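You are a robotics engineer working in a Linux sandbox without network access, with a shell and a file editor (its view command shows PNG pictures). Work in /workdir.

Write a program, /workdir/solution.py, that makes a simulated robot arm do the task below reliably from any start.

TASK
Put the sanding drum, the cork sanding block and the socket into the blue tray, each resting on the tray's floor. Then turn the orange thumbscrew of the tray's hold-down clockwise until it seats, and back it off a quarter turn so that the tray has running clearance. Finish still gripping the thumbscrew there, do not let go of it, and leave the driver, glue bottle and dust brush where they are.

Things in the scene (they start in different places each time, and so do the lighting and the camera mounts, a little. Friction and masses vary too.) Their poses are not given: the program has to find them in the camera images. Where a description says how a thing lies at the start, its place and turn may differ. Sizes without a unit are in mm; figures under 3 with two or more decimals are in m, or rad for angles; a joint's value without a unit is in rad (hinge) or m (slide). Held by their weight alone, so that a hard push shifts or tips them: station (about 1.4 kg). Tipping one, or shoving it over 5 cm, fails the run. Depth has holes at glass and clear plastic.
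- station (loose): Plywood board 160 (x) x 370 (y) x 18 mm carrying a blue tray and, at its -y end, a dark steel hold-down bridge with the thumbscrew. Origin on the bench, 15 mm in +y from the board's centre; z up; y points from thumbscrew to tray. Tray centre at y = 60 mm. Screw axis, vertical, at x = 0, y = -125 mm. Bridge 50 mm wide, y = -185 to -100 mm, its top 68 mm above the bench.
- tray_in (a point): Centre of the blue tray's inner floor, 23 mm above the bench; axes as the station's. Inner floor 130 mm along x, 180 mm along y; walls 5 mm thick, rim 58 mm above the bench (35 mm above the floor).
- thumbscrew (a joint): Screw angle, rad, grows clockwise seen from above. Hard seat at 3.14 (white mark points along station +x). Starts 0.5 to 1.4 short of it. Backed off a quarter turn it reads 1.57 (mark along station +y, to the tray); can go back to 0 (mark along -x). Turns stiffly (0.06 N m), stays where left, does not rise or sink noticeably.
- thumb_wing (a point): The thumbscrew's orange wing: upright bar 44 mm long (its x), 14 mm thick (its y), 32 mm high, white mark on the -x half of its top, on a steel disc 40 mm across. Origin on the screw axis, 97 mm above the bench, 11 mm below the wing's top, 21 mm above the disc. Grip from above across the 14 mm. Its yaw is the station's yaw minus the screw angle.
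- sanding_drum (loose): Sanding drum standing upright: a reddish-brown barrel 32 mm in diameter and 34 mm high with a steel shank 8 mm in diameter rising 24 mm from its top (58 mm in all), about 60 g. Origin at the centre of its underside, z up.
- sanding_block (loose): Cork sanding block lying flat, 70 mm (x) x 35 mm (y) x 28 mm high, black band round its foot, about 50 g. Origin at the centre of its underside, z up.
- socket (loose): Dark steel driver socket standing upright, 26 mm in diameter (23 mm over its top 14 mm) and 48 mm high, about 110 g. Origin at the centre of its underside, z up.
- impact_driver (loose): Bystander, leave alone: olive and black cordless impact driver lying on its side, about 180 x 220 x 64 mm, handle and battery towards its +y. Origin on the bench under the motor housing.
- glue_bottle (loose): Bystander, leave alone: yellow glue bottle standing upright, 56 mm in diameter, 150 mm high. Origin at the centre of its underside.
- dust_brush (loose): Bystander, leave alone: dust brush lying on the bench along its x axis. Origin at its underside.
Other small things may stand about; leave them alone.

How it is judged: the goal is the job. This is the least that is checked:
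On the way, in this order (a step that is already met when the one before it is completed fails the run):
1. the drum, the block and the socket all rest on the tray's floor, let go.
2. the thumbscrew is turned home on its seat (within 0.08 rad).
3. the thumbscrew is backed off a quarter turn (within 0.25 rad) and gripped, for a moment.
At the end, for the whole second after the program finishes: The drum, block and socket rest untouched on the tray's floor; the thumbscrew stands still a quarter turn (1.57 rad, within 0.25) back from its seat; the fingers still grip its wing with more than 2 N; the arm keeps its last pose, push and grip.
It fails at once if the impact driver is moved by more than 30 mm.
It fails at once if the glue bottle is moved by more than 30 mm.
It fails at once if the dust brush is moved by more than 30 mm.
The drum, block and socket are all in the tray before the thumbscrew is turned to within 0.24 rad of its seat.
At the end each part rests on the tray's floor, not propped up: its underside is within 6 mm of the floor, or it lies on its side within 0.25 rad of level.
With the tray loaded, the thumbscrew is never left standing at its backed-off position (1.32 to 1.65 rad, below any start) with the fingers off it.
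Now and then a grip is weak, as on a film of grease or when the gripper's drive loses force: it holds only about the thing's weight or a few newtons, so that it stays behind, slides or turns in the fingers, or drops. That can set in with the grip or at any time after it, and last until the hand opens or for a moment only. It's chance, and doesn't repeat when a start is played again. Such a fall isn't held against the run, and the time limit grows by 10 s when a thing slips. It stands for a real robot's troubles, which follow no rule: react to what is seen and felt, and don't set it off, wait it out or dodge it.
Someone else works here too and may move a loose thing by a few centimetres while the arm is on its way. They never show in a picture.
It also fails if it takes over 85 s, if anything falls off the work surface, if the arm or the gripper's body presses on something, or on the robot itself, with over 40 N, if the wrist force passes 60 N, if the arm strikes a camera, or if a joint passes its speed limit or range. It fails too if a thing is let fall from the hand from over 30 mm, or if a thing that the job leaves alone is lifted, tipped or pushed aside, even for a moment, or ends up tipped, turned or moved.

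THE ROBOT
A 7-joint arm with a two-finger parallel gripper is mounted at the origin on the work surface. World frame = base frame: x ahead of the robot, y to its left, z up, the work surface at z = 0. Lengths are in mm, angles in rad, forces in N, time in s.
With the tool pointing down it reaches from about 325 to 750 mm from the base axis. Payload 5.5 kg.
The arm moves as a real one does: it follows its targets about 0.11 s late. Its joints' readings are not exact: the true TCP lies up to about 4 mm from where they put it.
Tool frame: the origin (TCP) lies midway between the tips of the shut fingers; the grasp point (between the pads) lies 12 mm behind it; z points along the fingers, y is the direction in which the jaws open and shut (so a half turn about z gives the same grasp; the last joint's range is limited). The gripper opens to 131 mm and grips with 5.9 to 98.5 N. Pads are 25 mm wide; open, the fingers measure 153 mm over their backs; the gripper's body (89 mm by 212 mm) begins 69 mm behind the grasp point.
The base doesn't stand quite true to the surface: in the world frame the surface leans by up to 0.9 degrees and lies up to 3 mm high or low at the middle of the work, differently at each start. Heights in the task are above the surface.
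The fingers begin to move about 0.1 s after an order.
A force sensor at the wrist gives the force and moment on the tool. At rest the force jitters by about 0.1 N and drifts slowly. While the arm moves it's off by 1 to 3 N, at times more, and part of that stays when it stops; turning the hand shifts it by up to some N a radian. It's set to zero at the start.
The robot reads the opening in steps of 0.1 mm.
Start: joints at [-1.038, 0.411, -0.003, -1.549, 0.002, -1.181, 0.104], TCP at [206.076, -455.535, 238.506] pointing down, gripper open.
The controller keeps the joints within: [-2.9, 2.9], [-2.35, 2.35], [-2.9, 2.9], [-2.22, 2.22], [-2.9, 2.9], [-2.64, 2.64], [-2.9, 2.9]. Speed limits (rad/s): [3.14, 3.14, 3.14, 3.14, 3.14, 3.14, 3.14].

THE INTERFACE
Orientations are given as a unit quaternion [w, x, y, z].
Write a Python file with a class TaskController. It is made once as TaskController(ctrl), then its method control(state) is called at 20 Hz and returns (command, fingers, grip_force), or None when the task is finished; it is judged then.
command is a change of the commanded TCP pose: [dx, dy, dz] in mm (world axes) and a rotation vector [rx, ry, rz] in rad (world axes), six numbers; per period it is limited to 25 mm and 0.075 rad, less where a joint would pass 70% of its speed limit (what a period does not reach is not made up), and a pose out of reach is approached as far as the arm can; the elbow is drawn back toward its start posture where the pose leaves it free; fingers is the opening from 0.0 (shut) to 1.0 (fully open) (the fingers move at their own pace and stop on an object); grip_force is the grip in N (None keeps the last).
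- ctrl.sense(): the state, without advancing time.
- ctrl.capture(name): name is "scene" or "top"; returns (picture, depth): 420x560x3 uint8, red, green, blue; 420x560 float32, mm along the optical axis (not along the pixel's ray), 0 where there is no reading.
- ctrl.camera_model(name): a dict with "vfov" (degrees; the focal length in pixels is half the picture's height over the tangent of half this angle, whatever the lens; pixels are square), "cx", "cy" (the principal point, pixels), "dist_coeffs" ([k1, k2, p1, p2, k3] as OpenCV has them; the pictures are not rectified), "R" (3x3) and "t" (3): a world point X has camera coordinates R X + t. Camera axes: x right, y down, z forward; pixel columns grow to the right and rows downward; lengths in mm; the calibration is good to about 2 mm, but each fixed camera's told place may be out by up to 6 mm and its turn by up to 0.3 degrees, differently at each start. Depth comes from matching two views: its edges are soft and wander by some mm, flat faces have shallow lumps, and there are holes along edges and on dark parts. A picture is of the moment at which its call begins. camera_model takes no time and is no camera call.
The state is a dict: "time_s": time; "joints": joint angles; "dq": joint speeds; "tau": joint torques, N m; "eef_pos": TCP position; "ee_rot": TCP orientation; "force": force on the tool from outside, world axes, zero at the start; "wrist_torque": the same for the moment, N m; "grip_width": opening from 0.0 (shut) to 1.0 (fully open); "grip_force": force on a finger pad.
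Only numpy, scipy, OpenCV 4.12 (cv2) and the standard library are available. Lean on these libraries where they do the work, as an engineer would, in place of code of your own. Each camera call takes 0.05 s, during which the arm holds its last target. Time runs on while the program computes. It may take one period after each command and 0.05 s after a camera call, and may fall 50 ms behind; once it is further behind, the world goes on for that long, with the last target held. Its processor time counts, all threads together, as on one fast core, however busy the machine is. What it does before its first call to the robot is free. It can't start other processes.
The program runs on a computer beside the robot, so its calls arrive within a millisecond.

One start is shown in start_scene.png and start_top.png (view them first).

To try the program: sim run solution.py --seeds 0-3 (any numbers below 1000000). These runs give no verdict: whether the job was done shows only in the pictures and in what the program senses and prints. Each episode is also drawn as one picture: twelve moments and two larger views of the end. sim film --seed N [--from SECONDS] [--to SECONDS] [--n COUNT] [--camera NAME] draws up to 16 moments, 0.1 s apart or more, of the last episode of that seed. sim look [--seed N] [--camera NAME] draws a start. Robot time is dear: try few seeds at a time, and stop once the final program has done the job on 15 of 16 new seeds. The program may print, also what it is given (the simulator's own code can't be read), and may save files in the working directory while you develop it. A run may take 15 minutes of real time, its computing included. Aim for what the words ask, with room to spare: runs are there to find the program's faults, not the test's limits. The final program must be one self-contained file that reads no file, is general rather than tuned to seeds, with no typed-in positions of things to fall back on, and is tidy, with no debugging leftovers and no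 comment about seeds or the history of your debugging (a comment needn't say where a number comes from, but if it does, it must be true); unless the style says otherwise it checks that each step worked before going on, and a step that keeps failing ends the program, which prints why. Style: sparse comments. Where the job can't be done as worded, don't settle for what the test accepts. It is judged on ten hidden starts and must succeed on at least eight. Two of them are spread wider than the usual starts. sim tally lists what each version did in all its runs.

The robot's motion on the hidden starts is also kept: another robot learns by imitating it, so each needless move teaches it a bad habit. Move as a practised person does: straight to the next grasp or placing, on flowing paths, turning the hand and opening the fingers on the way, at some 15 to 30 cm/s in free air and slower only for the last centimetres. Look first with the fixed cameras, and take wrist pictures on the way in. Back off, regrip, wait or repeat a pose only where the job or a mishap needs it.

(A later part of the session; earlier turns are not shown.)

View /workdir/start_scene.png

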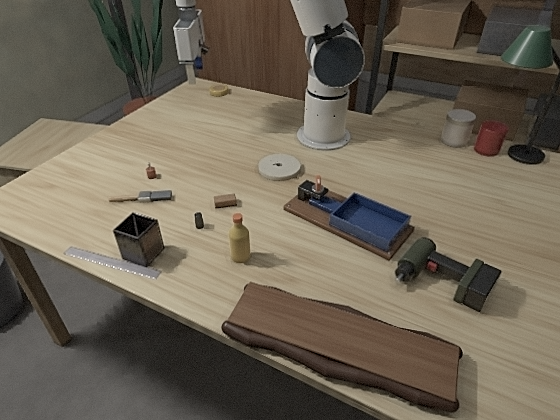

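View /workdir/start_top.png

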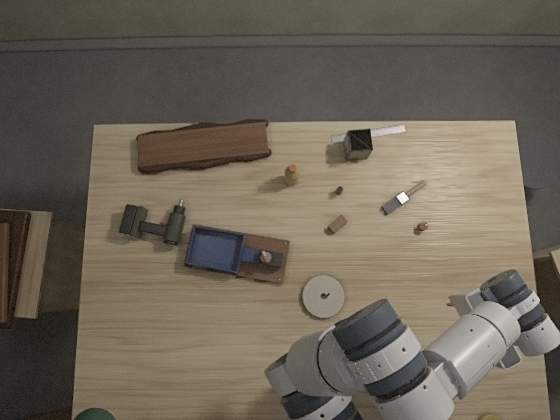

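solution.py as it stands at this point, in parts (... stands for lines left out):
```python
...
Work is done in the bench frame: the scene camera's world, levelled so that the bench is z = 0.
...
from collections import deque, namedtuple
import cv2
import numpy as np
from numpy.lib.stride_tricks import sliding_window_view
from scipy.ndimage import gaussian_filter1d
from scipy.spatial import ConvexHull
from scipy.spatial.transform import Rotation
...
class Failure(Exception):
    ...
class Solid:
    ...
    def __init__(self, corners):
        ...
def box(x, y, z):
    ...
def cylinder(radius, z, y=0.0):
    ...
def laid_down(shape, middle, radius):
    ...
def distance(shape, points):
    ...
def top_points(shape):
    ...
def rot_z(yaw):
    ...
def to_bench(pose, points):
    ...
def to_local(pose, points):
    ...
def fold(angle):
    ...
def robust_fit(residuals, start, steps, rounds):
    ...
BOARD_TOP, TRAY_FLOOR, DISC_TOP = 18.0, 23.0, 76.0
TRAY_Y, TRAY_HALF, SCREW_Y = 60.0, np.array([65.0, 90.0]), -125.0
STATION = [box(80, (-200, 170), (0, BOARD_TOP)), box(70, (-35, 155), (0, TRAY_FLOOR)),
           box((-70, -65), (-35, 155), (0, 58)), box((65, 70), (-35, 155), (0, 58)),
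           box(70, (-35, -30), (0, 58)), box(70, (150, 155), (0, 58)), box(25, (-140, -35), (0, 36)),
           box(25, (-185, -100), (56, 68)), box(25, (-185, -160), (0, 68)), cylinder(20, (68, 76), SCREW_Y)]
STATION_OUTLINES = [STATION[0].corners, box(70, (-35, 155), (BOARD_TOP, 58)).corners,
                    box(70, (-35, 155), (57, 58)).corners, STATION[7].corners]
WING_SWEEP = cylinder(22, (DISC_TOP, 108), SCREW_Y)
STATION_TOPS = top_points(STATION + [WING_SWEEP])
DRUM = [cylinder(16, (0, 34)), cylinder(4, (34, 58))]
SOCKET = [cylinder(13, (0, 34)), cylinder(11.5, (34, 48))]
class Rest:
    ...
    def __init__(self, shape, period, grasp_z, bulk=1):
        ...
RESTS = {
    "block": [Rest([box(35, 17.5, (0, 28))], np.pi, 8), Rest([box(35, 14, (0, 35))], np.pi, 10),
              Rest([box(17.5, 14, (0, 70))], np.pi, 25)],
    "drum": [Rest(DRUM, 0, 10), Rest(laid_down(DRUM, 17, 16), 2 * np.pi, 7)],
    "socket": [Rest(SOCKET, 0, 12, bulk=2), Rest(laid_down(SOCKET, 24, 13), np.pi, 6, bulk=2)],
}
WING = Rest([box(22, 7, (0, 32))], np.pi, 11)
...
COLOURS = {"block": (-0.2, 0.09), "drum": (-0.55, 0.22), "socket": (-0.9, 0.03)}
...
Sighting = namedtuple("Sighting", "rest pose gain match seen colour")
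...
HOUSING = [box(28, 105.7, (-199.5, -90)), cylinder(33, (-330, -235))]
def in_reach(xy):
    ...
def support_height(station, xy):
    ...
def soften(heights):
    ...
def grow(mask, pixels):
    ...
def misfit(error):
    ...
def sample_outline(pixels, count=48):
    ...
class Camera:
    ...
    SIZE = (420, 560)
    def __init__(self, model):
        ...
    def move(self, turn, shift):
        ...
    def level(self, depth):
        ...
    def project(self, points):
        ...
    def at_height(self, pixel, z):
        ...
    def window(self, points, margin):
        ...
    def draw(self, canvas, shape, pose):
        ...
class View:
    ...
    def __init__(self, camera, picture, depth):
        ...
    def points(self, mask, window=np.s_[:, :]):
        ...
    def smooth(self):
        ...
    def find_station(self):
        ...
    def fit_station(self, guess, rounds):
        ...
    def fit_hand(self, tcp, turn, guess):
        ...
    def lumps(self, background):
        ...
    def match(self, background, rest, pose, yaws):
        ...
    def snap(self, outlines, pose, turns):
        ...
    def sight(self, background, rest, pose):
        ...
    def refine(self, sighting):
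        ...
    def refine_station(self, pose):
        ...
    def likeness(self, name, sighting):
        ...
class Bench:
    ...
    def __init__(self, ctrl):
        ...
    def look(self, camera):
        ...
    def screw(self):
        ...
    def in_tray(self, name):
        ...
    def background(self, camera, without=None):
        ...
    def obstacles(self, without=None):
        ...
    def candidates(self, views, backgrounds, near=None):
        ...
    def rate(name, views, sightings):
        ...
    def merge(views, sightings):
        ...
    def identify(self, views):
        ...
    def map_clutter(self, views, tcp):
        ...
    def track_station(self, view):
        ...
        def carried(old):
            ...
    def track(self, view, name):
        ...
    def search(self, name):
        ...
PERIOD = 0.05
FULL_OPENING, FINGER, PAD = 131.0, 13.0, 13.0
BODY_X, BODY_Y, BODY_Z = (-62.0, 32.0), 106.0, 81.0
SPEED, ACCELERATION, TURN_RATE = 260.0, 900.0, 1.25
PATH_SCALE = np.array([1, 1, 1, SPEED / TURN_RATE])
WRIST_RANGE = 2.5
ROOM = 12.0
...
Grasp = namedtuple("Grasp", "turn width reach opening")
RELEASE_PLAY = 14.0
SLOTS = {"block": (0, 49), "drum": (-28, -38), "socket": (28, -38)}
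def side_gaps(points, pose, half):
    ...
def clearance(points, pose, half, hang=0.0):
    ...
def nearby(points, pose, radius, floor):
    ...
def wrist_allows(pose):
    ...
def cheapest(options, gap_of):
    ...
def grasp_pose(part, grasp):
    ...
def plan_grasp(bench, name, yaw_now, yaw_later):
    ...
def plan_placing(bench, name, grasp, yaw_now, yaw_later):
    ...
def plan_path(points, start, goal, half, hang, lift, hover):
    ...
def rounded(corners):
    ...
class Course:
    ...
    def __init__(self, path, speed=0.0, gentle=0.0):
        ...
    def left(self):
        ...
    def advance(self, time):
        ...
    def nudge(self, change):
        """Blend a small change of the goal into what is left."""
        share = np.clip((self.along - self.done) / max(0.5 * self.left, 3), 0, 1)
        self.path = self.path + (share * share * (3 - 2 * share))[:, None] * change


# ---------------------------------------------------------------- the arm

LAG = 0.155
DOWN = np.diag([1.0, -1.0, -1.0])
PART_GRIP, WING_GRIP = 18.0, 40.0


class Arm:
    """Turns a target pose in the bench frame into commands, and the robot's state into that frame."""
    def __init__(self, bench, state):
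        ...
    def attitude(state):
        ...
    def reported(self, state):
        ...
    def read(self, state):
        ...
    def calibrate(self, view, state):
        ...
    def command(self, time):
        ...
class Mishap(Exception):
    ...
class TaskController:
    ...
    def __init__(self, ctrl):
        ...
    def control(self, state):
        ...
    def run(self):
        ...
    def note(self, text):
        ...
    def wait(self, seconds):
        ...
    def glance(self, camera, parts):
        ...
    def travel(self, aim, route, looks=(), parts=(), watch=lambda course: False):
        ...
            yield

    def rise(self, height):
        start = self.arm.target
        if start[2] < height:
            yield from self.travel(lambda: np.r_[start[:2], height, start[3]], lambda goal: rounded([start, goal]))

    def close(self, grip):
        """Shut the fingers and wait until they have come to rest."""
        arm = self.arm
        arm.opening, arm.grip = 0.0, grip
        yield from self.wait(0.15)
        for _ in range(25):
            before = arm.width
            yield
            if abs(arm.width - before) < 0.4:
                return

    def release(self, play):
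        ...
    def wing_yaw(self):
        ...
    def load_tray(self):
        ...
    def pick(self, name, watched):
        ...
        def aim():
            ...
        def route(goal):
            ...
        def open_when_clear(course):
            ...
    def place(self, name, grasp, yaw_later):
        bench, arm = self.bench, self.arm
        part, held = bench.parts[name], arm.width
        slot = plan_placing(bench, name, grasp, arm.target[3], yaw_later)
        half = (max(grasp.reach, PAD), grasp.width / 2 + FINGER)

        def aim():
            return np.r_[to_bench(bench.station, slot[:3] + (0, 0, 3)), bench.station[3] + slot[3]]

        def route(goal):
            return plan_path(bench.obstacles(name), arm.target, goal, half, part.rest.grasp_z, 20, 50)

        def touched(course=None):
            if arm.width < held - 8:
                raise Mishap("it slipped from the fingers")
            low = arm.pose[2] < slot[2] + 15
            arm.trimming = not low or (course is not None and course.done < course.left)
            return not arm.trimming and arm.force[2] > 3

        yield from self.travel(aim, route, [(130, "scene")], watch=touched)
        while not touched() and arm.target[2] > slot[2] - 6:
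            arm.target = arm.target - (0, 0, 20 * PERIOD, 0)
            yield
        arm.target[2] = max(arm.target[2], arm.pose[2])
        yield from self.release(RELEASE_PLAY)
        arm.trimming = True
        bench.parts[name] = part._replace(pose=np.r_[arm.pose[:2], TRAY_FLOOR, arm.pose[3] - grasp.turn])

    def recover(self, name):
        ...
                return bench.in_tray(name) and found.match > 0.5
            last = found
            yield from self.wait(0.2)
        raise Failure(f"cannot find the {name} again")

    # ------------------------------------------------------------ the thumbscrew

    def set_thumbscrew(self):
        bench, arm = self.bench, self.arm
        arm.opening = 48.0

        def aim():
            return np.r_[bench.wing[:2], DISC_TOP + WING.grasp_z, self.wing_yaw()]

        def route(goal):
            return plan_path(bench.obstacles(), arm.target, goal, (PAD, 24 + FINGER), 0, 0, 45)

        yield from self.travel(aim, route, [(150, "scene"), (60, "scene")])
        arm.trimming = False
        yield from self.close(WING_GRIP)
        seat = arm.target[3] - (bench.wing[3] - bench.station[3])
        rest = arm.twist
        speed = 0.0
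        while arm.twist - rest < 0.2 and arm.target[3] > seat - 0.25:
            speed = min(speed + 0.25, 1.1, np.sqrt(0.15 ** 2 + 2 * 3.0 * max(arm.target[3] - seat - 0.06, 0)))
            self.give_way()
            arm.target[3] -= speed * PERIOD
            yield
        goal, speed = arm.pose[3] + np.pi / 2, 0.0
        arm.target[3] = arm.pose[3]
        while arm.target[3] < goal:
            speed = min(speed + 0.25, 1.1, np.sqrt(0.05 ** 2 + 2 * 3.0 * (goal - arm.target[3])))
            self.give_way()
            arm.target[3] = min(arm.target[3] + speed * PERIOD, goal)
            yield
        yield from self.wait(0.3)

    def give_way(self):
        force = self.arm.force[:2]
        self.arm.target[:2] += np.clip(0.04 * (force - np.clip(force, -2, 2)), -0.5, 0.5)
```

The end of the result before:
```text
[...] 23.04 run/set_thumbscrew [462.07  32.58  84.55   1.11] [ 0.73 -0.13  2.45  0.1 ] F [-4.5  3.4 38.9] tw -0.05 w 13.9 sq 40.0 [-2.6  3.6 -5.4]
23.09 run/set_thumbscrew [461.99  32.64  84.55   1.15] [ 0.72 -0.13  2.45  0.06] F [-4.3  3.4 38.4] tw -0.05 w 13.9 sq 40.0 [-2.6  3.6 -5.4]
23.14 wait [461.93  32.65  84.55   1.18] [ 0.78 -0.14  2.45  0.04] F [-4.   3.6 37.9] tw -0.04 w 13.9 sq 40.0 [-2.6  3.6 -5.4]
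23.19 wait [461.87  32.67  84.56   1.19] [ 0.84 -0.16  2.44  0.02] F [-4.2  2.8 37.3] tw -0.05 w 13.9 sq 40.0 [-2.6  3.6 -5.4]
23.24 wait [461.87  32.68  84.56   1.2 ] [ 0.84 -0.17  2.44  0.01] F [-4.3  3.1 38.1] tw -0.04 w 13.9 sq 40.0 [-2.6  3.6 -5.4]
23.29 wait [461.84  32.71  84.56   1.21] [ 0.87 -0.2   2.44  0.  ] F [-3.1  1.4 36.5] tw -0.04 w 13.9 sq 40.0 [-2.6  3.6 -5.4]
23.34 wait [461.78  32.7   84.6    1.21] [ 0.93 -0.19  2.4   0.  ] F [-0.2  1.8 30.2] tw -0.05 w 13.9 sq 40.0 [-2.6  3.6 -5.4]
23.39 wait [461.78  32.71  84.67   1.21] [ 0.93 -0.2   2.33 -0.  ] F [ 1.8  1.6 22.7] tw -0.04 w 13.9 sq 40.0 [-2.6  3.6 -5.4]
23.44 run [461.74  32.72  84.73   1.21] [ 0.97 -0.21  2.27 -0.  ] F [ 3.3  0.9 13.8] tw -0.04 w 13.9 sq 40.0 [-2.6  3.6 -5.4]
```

```bash
cd /workdir; cat > dyn.py <<'E'
import pickle,glob,numpy as np,cv2
np.set_printoptions(precision=3,suppress=True,linewidth=200)
img=np.full((1000,1900,3),255,np.uint8)
for k,f in enumerate(sorted(glob.glob('logs/*'))[:2]):
    L=pickle.load(open(f,'rb'))['log']
    t=np.array([l['t'] for l in L]); ti=np.r_[t[1:]-.05,t[-1]]
    T=np.array([l['target'][:3]+l['trim'] for l in L]); P=np.array([l['pose'][:3] for l in L]); tr=np.array([l['trim'] for l in L])
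    free=np.array([np.linalg.norm(l['f'])<4 for l in L])&(t>1)&(t<19)
    tt=np.sort(np.r_[ti,[ti[i]-.05 for i in range(1,len(ti)) if ti[i]-ti[i-1]>.07]]); TT=T[np.searchsorted(ti,tt+1e-6)-1]
    I=lambda d:np.array([np.interp(t-d,tt,TT[:,a]) for a in range(3)]).T
    for lag in(.14,.15,.16,.17): print(lag,(I(lag)-P)[free].std(0),(I(lag)-P)[free].mean(0))
    ds=np.arange(.05,.6,.05); A=np.stack([(I(d)-I(.15))[free].ravel() for d in ds]+[np.tile(np.eye(3)[a],free.sum()) for a in range(3)],1)
    y=(P-I(.15))[free].ravel(); c=np.linalg.lstsq(A,y,rcond=None)[0]; print(c,(A@c-y).reshape(-1,3).std(0))
    E=I(.155)-P
    for a,col in enumerate([(0,0,255),(0,160,0),(255,0,0)]):
        cv2.polylines(img,[np.c_[t*95,250+k*500-E[:,a]*20].astype(np.int32)],False,col)
    cv2.polylines(img,[np.c_[t*95,490+k*500-P[:,2]*.7].astype(np.int32)],False,(0,0,0)); cv2.line(img,(0,250+k*500),(1900,250+k*500),(99,99,99))
cv2.imwrite('o.png',img)
E
python3 dyn.py
```

View /workdir/o.png

```text
0.14 [2.12  3.31  3.207] [-0.441  3.763 -3.207]
0.15 [1.791 2.185 2.488] [-0.539  3.523 -3.216]
0.16 [1.636 1.606 1.865] [-0.655  3.278 -3.21 ]
0.17 [1.793 2.403 1.596] [-0.771  3.033 -3.204]
[-0.046  0.118  0.     0.437  0.098 -0.053 -0.061 -0.006  0.044  0.039 -0.065  0.627 -3.332  3.219] [1.677 1.476 1.614]
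0.14 [2.017 3.445 3.157] [-1.354  4.071 -6.779]
0.15 [1.77  2.208 2.777] [-1.547  3.683 -6.749]
0.16 [1.666 1.946 2.558] [-1.753  3.285 -6.713]
0.17 [1.79  3.119 2.6  ] [-1.958  2.886 -6.677]
[-0.136  0.203  0.     0.437  0.089 -0.08  -0.07  -0.007  0.054  0.043 -0.079  1.641 -3.418  6.706] [1.714 1.66  2.282]
```

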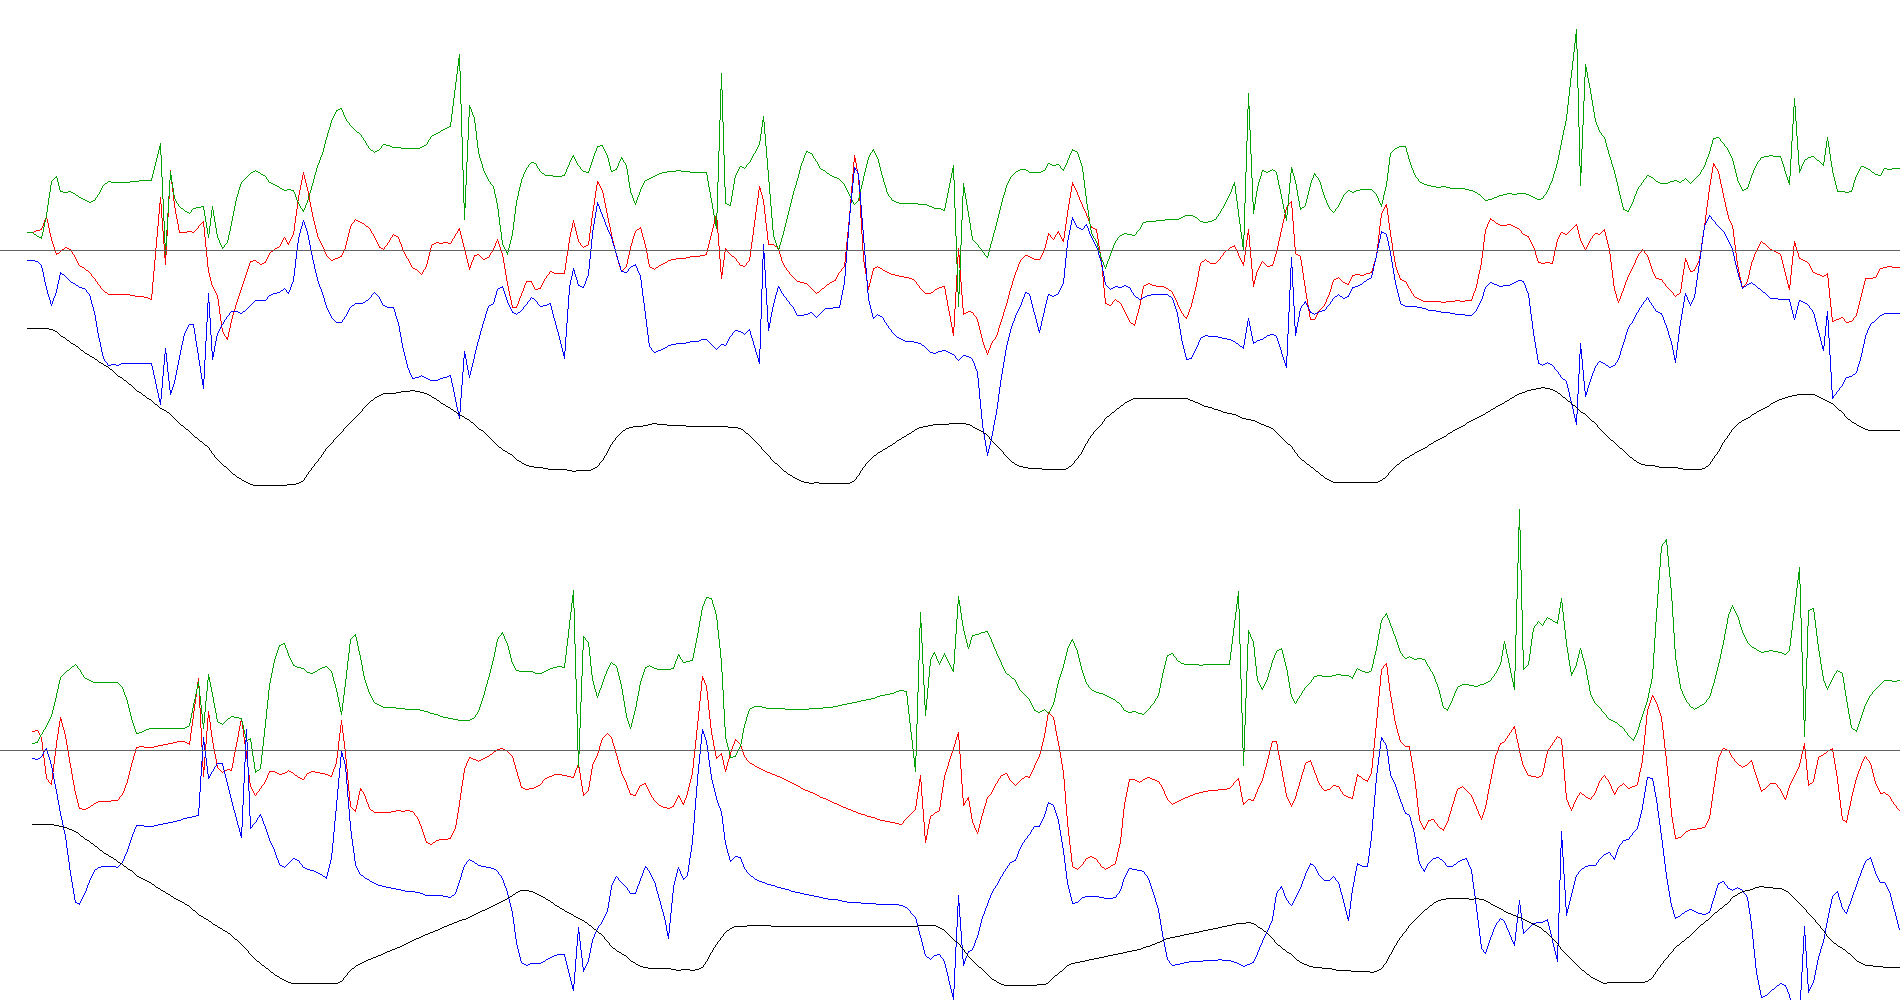

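```bash
cd /workdir; python3 - <<'E'
s=open('c_task.py').read()
s=s.replace("LAG = 0.155","LAG = 0.165")
s=s.replace('''        slot = plan_placing(bench, name, grasp, arm.target[3], yaw_later)
''','''        slot = plan_placing(bench, name, grasp, arm.target[3], yaw_later)
        slot[2] = TRAY_FLOOR + arm.pose[2] - part.pose[2]
''').replace("slot[:3] + (0, 0, 3)","slot[:3] + (0, 0, 1.5)").replace("part.rest.grasp_z, 20, 50)","part.rest.grasp_z, 35, 50)").replace("20 * PERIOD","12 * PERIOD")
s=s.replace("arm.target[2] = max(arm.target[2], arm.pose[2])","arm.target[2] = max(arm.target[2], arm.pose[2]) + 1")
s=s.replace("low = arm.pose[2] < slot[2] + 15","low = arm.pose[2] < slot[2] + 5")
s=s.replace("            return not arm.trimming and arm.force[2] > 3\n","            return arm.force[2] > (6 if arm.trimming else 2.5) and arm.pose[2] < slot[2] + 15 and (course is None or course.left < 20)\n")
a=s.index("    def set_thumbscrew")
s=s[:a]+'''    def set_thumbscrew(self):
        bench, arm = self.bench, self.arm
        arm.opening = 48.0

        def aim():
            return np.r_[bench.wing[:2], DISC_TOP + WING.grasp_z + 1, self.wing_yaw() - 0.04]

        def route(goal):
            return plan_path(bench.obstacles(), arm.target, goal, (PAD, 24 + FINGER), 0, 0, 45)

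        yield from self.travel(aim, route, [(150, "scene"), (60, "scene")])
        yield from self.wait(0.1)
        seat, seated = self.wing_yaw() - (bench.wing[3] - bench.station[3]), False
        for _ in range(5):
            try:
                yield from self.close(WING_GRIP, lambda: setattr(arm, "trimming", arm.width > 30))
                self.check_wing()
                if not seated:
                    seat = yield from self.turn_home(seat)
                    seated = True
                yield from self.turn_to(seat + np.pi / 2, self.check_wing)
                return
            except Mishap as mishap:
                self.note(f"thumbscrew: {mishap}")
                yield from self.release(14)
        raise Failure("could not turn the thumbscrew")

    def check_wing(self):
        if abs(self.arm.width - 14) > 2.5 or self.arm.squeeze < WING_GRIP / 4:
            raise Mishap(f"poor grip, {self.arm.squeeze:.1f} N at {self.arm.width:.1f} mm")

    def give_way(self):
        """Let the hand drift with the wing's push, so that the station is not dragged."""
        force = self.arm.force
        self.arm.target[:3] += np.clip(0.035 * (force - np.clip(force, -1.5, 1.5)), -0.5, 0.5)

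    def turn_home(self, expected):
        """Turn clockwise until the seat is felt; returns the hand's yaw there."""
        arm, speed, at_rest = self.arm, 0.0, self.arm.twist
        while arm.twist - at_rest < 0.22 or arm.pose[3] > expected + 0.15:
            self.check_wing()
            if arm.pose[3] < expected - 0.2 or arm.twist - at_rest > 0.6:
                raise Failure("the thumbscrew does not seat where it should")
            speed = min(speed + 0.25, 1.1, np.sqrt(0.15 ** 2 + 7 * max(arm.target[3] - expected - 0.04, 0)))
            arm.target[3] -= speed * PERIOD
            self.give_way()
            yield
        return arm.pose[3]

    def turn_to(self, yaw, check):
        arm, speed, still = self.arm, 0.0, 0
        while still < 6:
            check()
            left = yaw - arm.target[3]
            speed = min(speed + 0.25, 1.1, np.sqrt(7 * abs(left)))
            arm.target[3] += np.clip(left, -speed * PERIOD, speed * PERIOD)
            still += abs(left) < 1e-6
            self.give_way()
            yield
'''
s=s.replace("def close(self, grip):","def close(self, grip, each=lambda: None):").replace('''            before = arm.width
            yield
''','''            before = arm.width
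            each()
            yield
''')
open('c_task.py','w').write(s)
E
cat > go.sh <<'E'
cat a_per.py b_world.py c_task.py > solution.py; cat solution.py dev_tail.py > dev.py; sim run dev.py --seeds $1 | tee out.txt | grep -v drawn
awk '/^seed [0-9]+:/{s=$2; sub(":","",s)} /LOG/{print "mv",$2,"logs/seed" s ".pk"}' out.txt | sh
E
sh go.sh 2-7
```

```text
seed 2: ran (26.42 s, 0.33 s of it while the program computed)
  peaks (forces smoothed over 0.04 s; joint_speed as a share of its limit): {'wrist_N': 21.83, 'joint_speed': 0.43}; upsets: ['sanding_drum was moved 19 mm at 3.9 s']
  printed:
    Done: tray loaded, thumbscrew seated, backed off a quarter turn and held.
    LOG logs/1799214980_13518.pk
seed 3: ran (26.11 s, 0.26 s of it while the program computed)
  peaks (forces smoothed over 0.04 s; joint_speed as a share of its limit): {'wrist_N': 22.61, 'joint_speed': 0.43}; upsets: ['sanding_drum was moved 25 mm at 1.3 s']
  printed:
    Done: tray loaded, thumbscrew seated, backed off a quarter turn and held.
    LOG logs/1799214974_13520.pk
seed 4: ran (25.63 s, 0.33 s of it while the program computed)
  peaks (forces smoothed over 0.04 s; joint_speed as a share of its limit): {'wrist_N': 23.64, 'joint_speed': 0.44}
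  printed:
    Done: tray loaded, thumbscrew seated, backed off a quarter turn and held.
    LOG logs/1799214973_13523.pk
seed 5: ran (28.37 s, 0.28 s of it while the program computed)
  peaks (forces smoothed over 0.04 s; joint_speed as a share of its limit): {'wrist_N': 18.25, 'joint_speed': 0.44}
  printed:
    Done: tray loaded, thumbscrew seated, backed off a quarter turn and held.
    LOG logs/1799214974_13524.pk
seed 6: ran (24.06 s, 0.26 s of it while the program computed)
  peaks (forces smoothed over 0.04 s; joint_speed as a share of its limit): {'wrist_N': 23.28, 'joint_speed': 0.44}
  printed:
    Done: tray loaded, thumbscrew seated, backed off a quarter turn and held.
    LOG logs/1799214996_16365.pk
seed 7: stopped at 7.54 s: the program stopped with an error, or used up its computing time (7.54 s, 0.24 s of it while the program computed)
  peaks (forces smoothed over 0.04 s; joint_speed as a share of its limit): {'wrist_N': 41.18, 'joint_speed': 0.22}
  printed:
    Traceback (most recent call last):
      File "/workdir/dev.py", line 897, in load_tray
        grasp = yield from self.pick(name, todo)
                ^^^^^^^^^^^^^^^^^^^^^^^^^^^^^^^^
      File "/workdir/dev.py", line 927, in pick
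        yield from self.travel(aim, route, [(190, "scene"), (75, "scene")], watched, open_when_clear)
      File "/workdir/dev.py", line 837, in travel
        raise Mishap("the hand met something")
    program.Mishap: the hand met something
    
    During handling of the above exception, another exception occurred:
    
    Traceback (most recent call last):
      File "/workdir/dev.py", line 1058, in control
        r=super().control(state); a=s.arm
      File "/workdir/dev.py", line 790, in control
        next(self.job)
        ~~~~^^^^^^^^^^
      File "/workdir/dev.py", line 801, in run
        yield from self.load_tray()
      File "/workdir/dev.py", line 902, in load_tray
        if (yield from self.recover(name)):
            ^^^^^^^^^^^^^^^^^^^^^^^^^^^^^
      File "/workdir/dev.py", line 967, in recover
        yield from self.rise(125)
      File "/workdir/dev.py", line 856, in rise
        yield from self.travel(lambda: np.r_[start[:2], height, start[3]], lambda goal: rounded([start, goal]))
      File "/workdir/dev.py", line 837, in travel
        raise Mishap("the hand met something")
    program.Mishap: the hand met something
    7.3 s: drum: the hand met something
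6 run
```

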